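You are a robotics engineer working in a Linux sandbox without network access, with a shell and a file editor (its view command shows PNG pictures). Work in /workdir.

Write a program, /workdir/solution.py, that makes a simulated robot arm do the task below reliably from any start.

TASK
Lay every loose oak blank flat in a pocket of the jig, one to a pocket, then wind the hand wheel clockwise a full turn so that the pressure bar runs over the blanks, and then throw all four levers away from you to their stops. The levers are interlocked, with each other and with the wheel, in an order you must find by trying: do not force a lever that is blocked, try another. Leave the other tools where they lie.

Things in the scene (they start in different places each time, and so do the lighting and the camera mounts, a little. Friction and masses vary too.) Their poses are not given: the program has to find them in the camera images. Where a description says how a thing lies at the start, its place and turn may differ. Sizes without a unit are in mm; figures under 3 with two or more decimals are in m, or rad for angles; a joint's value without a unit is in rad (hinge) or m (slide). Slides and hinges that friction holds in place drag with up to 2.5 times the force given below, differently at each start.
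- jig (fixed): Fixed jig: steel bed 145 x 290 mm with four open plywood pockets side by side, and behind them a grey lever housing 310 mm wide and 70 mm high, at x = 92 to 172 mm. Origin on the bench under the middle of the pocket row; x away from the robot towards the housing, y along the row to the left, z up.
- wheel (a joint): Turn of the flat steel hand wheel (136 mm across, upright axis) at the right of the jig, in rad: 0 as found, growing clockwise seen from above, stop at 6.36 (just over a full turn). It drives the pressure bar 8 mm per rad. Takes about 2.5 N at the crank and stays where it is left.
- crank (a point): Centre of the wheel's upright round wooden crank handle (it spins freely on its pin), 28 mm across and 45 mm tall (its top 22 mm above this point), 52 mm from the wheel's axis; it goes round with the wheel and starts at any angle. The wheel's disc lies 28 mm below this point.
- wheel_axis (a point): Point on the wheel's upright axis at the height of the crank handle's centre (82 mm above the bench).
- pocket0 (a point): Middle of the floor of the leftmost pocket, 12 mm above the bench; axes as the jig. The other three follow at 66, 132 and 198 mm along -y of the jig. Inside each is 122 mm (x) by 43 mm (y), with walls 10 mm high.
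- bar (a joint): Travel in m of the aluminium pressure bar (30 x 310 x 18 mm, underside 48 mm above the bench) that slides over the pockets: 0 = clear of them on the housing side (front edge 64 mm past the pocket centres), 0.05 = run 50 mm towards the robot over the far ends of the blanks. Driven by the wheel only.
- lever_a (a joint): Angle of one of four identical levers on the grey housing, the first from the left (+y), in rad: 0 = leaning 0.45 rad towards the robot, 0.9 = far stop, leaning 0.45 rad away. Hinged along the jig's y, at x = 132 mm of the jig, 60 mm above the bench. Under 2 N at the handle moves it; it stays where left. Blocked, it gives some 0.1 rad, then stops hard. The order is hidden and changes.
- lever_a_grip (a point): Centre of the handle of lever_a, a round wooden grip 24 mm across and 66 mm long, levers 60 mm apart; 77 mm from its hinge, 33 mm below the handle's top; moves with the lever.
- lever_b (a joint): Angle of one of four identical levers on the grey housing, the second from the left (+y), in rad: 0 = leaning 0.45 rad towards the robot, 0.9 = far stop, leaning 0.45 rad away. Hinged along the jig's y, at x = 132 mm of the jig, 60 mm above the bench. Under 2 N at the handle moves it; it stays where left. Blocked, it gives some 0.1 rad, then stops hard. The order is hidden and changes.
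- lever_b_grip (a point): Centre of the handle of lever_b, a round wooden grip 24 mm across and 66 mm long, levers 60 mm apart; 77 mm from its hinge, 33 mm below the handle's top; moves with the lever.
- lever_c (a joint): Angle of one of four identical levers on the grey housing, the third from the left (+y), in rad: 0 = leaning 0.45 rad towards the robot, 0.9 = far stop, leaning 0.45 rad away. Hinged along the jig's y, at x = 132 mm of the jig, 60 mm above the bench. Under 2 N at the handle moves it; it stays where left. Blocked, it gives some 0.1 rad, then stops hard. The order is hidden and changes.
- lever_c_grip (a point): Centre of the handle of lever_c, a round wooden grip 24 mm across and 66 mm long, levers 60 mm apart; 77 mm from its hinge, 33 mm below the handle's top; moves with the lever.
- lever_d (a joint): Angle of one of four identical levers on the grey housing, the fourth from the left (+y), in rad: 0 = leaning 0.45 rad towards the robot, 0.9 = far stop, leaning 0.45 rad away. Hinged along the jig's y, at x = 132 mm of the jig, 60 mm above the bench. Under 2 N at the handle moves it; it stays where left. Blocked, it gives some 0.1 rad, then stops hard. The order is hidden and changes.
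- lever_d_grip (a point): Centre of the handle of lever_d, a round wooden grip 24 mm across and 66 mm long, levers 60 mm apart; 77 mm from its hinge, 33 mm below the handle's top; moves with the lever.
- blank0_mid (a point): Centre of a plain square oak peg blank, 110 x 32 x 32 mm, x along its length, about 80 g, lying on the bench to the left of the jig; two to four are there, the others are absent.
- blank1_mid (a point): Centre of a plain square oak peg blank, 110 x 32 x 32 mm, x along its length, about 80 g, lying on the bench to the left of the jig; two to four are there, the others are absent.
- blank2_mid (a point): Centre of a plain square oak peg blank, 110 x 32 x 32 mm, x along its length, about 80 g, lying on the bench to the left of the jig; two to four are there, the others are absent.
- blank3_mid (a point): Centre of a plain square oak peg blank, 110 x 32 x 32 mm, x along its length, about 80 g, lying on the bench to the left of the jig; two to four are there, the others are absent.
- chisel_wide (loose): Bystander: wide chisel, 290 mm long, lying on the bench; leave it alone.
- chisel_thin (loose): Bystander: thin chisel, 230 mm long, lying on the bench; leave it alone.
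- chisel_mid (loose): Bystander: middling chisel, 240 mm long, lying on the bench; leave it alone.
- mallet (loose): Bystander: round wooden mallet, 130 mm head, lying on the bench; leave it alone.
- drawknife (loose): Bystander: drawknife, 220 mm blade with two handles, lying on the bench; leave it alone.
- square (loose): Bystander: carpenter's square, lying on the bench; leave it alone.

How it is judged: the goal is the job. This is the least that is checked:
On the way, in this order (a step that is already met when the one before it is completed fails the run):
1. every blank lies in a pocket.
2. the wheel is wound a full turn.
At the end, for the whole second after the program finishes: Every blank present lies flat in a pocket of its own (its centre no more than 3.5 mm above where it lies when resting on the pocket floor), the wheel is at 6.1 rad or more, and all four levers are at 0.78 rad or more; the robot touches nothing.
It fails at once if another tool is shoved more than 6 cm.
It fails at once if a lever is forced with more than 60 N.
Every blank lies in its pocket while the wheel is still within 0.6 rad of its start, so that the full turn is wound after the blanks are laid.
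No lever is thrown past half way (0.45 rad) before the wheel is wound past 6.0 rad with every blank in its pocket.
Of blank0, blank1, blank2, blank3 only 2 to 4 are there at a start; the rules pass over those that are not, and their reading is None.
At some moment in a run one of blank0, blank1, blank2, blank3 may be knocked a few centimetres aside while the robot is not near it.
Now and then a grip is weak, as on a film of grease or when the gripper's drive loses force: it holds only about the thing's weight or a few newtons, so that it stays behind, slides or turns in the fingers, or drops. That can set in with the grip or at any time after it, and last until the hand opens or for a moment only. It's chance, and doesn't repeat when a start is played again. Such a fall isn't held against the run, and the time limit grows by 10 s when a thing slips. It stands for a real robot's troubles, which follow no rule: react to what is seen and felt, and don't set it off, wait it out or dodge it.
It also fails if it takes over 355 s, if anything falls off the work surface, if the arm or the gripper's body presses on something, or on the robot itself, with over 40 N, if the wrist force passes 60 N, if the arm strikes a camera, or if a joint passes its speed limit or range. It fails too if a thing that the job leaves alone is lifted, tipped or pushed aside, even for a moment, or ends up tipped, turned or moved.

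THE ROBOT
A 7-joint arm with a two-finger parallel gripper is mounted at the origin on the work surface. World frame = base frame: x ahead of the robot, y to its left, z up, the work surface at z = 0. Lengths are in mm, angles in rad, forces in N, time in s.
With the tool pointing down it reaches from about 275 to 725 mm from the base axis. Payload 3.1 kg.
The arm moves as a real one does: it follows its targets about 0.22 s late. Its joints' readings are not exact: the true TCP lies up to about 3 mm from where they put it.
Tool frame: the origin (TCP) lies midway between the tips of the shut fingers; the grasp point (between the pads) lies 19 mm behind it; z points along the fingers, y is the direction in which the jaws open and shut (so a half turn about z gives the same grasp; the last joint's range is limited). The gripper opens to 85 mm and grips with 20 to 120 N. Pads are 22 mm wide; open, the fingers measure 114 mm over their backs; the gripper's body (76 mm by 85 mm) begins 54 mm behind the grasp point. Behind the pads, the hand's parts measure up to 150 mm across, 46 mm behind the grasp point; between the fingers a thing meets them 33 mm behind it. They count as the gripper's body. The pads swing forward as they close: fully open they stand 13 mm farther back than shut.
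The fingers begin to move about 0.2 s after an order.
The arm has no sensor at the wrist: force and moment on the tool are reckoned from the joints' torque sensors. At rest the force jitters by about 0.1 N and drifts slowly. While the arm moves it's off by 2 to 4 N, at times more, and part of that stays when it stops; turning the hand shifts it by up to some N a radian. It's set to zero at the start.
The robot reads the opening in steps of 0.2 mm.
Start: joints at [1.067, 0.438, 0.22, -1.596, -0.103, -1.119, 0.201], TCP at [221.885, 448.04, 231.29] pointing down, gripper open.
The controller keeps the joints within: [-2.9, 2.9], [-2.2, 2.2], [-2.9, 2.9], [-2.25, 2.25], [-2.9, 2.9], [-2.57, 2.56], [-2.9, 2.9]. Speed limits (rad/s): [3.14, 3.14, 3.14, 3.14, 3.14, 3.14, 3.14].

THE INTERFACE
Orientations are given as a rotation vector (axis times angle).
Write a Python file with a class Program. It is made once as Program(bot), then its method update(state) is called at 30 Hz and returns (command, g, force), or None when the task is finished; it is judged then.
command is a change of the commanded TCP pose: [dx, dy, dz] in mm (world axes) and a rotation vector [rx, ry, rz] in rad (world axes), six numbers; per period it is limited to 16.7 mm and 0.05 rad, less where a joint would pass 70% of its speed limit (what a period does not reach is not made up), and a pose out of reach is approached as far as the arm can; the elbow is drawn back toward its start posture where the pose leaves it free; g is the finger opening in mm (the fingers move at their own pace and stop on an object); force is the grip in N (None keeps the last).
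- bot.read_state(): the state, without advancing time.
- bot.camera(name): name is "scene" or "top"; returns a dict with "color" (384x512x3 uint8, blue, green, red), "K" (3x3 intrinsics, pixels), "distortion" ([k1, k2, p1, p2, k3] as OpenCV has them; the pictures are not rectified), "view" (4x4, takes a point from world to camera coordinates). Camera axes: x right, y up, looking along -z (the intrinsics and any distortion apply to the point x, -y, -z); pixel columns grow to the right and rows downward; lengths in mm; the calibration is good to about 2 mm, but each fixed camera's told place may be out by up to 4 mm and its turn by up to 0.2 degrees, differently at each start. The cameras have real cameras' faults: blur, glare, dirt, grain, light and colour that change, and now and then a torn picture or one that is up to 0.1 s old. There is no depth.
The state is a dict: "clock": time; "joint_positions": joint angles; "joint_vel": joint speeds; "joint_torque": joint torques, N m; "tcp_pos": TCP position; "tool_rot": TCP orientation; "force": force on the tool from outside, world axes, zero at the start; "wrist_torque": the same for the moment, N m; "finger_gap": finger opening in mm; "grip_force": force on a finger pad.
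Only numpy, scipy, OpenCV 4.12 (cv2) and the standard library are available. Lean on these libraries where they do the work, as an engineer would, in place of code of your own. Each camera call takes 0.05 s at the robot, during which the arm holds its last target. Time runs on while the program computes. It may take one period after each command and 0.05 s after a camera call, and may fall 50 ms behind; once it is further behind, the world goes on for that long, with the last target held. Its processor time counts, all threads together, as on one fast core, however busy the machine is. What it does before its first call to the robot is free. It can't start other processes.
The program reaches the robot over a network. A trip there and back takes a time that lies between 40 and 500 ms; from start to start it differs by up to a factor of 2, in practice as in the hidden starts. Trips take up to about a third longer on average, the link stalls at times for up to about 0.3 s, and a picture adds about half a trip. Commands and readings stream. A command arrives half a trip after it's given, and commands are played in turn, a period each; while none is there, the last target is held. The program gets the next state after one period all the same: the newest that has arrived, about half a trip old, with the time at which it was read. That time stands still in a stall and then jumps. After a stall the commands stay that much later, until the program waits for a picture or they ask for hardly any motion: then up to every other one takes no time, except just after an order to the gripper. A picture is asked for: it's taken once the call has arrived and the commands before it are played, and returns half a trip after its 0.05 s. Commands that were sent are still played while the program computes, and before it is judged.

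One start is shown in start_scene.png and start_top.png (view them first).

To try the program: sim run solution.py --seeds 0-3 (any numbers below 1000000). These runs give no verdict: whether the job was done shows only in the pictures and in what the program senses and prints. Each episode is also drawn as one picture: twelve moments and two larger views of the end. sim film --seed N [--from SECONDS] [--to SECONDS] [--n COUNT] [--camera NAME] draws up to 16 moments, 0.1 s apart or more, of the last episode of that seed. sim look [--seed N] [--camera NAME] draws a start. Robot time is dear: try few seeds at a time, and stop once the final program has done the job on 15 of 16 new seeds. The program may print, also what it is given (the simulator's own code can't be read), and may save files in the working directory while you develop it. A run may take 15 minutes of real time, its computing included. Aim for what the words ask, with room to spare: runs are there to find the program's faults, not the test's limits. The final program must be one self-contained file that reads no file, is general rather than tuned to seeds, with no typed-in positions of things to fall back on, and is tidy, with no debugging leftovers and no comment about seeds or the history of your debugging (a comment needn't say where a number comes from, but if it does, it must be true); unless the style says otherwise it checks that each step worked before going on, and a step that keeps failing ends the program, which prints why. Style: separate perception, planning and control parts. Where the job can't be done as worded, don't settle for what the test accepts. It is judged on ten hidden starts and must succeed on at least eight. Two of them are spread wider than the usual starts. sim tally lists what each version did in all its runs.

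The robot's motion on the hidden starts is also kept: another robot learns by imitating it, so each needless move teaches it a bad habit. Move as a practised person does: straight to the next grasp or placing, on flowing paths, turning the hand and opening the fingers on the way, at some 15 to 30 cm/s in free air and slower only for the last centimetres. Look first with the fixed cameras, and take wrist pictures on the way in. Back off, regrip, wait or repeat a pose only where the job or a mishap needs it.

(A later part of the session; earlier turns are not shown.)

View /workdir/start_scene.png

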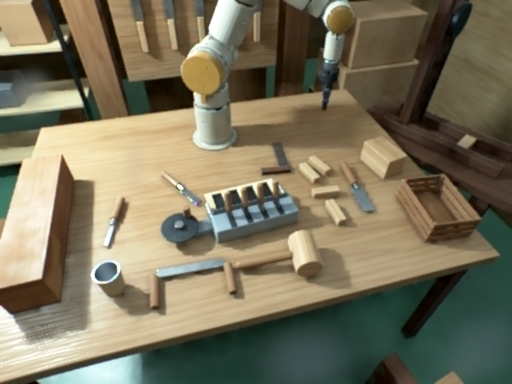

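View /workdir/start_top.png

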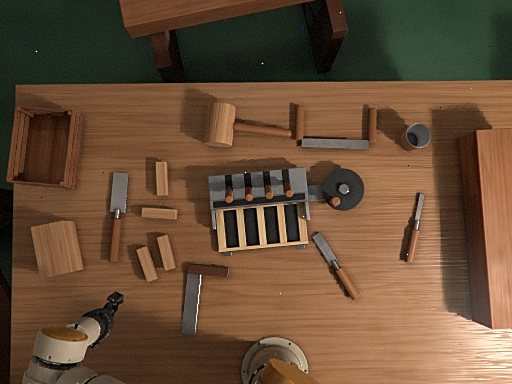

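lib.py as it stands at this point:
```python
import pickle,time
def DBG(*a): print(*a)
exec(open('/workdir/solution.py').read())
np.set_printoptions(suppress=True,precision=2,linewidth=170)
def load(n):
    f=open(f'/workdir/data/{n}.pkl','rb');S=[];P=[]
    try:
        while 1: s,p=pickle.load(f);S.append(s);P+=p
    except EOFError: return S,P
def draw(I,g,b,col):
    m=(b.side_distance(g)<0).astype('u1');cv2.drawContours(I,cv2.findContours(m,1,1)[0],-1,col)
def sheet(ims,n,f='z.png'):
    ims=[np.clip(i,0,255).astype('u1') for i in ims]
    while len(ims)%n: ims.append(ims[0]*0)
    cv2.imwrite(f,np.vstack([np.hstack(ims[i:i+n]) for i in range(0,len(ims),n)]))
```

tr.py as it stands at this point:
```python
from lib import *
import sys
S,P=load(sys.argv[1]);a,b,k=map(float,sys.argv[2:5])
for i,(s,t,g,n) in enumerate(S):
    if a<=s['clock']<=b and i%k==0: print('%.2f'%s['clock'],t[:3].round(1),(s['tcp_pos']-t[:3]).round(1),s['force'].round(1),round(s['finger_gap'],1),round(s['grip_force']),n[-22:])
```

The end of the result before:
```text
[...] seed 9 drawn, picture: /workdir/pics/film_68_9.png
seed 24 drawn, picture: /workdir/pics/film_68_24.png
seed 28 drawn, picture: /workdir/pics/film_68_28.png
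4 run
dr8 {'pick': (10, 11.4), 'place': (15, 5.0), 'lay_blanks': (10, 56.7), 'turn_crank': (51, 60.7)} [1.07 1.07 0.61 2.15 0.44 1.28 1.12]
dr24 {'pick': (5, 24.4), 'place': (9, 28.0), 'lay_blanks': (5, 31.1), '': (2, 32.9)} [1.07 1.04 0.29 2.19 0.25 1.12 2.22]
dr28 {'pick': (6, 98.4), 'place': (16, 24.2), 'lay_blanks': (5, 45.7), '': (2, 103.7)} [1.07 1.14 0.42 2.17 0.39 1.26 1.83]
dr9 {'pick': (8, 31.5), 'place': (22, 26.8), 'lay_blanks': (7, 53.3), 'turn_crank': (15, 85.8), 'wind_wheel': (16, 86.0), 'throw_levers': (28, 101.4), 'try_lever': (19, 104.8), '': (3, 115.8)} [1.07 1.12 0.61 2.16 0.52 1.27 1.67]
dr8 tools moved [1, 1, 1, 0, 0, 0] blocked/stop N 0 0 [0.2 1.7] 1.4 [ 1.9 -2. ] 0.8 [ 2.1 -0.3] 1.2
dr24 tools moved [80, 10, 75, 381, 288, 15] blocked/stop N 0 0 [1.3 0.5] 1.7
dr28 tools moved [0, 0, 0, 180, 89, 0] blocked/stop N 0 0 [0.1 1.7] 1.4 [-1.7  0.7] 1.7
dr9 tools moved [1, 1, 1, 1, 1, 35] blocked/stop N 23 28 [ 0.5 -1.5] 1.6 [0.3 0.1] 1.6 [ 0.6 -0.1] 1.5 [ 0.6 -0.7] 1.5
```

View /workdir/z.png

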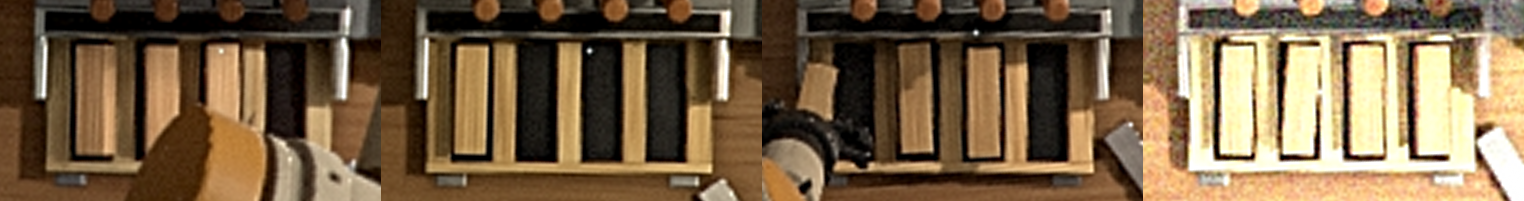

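```bash
cd /workdir; cat > t9.py <<'E'
from lib import *
import sys
ims=[];sc=[]
for a in sys.argv[1:]:
    n,t=a.split(':');S,P=load(n);v=View([p[2] for p in P[:3]]);v.shift=find_camera_shift(v);j=find_jig(v)
    get=lambda c:min((p for p in P if p[1]==c),key=lambda p:abs(p[0]-float(t)))[2]
    w=View([get('top')],v.shift);g=j.grid(-span(-140,200,1),-span(-270,160,1),44.);I=w.sample(g).clip(0,255).astype('u1')
    for b in find_bench_blanks(w,j,np.array([260,245,0.])): draw(I,g,b,(0,255,0))
    u=View([get('scene')]);x,y=u.project(j.world(0,90,40.)).astype(int)
    ims.append(np.vstack([I,cv2.resize(u.image[y-34:y+34,x-50:x+50],(431,293),interpolation=cv2.INTER_CUBIC)]))
sheet(ims,4)
E
python3 t9.py dr8:8.8 dr8:25.3 dr8:44.9 dr8:57.7 dr24:32.9 dr28:28.2 dr28:35 dr28:67.6; python3 tr.py dr8 60 61 2;python3 tr.py dr8 12.5 21.5 12; sim film --seed 8 --from 59.7 --to 60.7 --n 2
```

View /workdir/z.png

```text
60.04 [ 508.2 -348.9   84. ] [ 34.6 -22.9  -1.6] [ 3.   4.5 -3.5] -0.0 2 heel/turn_crank/follow
60.11 [ 504.7 -342.4   84. ] [ 30.8 -28.2  -1.3] [ 2.4  2.7 -2.9] -0.0 2 heel/turn_crank/follow
60.17 [ 502.2 -335.6   84. ] [ 27.3 -32.5  -1. ] [ 4.1  2.6 -4.1] -0.0 3 heel/turn_crank/follow
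60.24 [ 500.7 -328.5   84. ] [ 22.8 -36.1  -0.9] [ 4.1  2.9 -3.7] -0.0 3 heel/turn_crank/follow
60.31 [ 500.2 -321.2   84. ] [ 17.1 -42.3  -0.3] [ 7.  -2.6 -6.1] -0.0 5 heel/turn_crank/follow
60.38 [ 500.7 -313.9   84. ] [  8.6 -46.7  -0.2] [ 0.1 -2.9 -4.7] -0.0 4 heel/turn_crank/follow
60.44 [ 502.2 -306.8   84. ] [  2.2 -50.   -0. ] [  1.6 -10.5 -10.9] -0.0 7 heel/turn_crank/follow
60.51 [ 503.1 -308.9   84. ] [ -2.4 -44.1   0.2] [  2.  -18.  -15.6] -0.0 11 rn_crank/recoil/follow
60.58 [ 502.8 -320.    84.1] [ -4.7 -28.9   0.4] [  2.  -26.  -22.2] -0.0 15 rn_crank/recoil/follow
60.64 [ 502.4 -331.1   84.1] [ -6.1 -13.5   0.6] [  1.2 -35.2 -28.1] -0.0 19 rn_crank/recoil/follow
12.93 [425.1  37.5  57.3] [ 0.1  0.8 25.4] [-1.9  6.8  0.6] 55.9 0 _next/pick/move/follow
13.33 [425.1  37.5  47. ] [ 0.5 -1.4  9.4] [-0.4  5.9 -0.3] 55.9 0 _next/pick/arrive/wait
13.73 [425.1  37.5  45.9] [ 0.6 -0.3  1.7] [-1.7  5.6  0.7] 55.9 0 wer_beside/move/follow
14.13 [425.1  37.5  42.7] [-0.5 -0.3  2.9] [-1.   6.3  0.7] 55.9 0 wer_beside/move/follow
14.53 [425.1  37.5  39.5] [-1.1 -0.3  2.8] [-0.3  6.3  0.6] 55.9 0 wer_beside/move/follow
14.93 [425.1  37.5  36.3] [-0.3 -0.1  3.1] [-1.1  6.3 -0.3] 55.9 0 wer_beside/move/follow
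15.33 [425.1  37.5  33.2] [-0.   0.   3.5] [-1.7  6.1  0.6] 55.9 0 wer_beside/move/follow
15.72 [425.1  37.5  31. ] [0.  0.  2.6] [-1.3  6.3  0.3] 55.9 0 /pick/take/set_fingers
16.13 [425.1  37.5  34.6] [ 0.   0.  -3.3] [-0.8  6.   0.1] 55.9 0 _next/pick/take/follow
16.53 [425.1  37.5  35. ] [-0.3  0.1 -3.5] [-0.4  6.1 -0.7] 39.6 18 ay_next/pick/take/wait
16.93 [425.1  37.5  35. ] [-0.   0.  -0.3] [-1.   6.5 -2.4] 39.6 18 ay_next/pick/take/wait
17.33 [422.4  38.1  68.3] [  2.4  -0.6 -33.2] [-0.7  6.5 -2.6] 39.6 18 next/place/move/follow
17.60 [419.9  40.7  64.9] [ 4.3 -3.9 -9.8] [-2.5  6.7 -3.1] 39.6 18 next/place/move/follow
18.12 [422.6  40.8  62.3] [-8.5 -0.6  8.2] [-1.   5.3 -0.3] 39.6 18 next/place/arrive/wait
18.53 [422.6  40.8  61.5] [-1.   0.5  1.1] [-1.5  6.6 -1.4] 39.6 18 next/place/move/follow
18.93 [422.6  40.8  58.4] [0.  0.1 3. ] [-1.5  6.6 -1.1] 39.6 18 next/place/move/follow
19.33 [422.6  40.8  55.2] [0.8 0.5 3.2] [-1.8  6.3 -0.8] 39.6 18 next/place/move/follow
19.73 [422.6  40.8  52. ] [1.6 0.8 3.4] [-2.1  6.6 -0.1] 39.6 18 next/place/move/follow
20.13 [422.6  40.8  48.9] [ 0.3 -0.4  3.1] [-2.4  7.  -0.5] 39.6 18 next/place/move/follow
20.53 [422.6  40.8  45.7] [ 0.1 -0.9  3.1] [-2.7  5.7 -0.3] 39.6 18 next/place/move/follow
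20.93 [422.6  40.8  42.5] [ 0.  -0.   3.1] [-2.6  6.5  0.1] 39.6 18 next/place/move/follow
21.33 [422.6  40.8  39.3] [ 0.  -0.   3.1] [-2.7  6.  -0.1] 39.6 18 next/place/move/follow
picture: /workdir/pics/part_1_8.png
```

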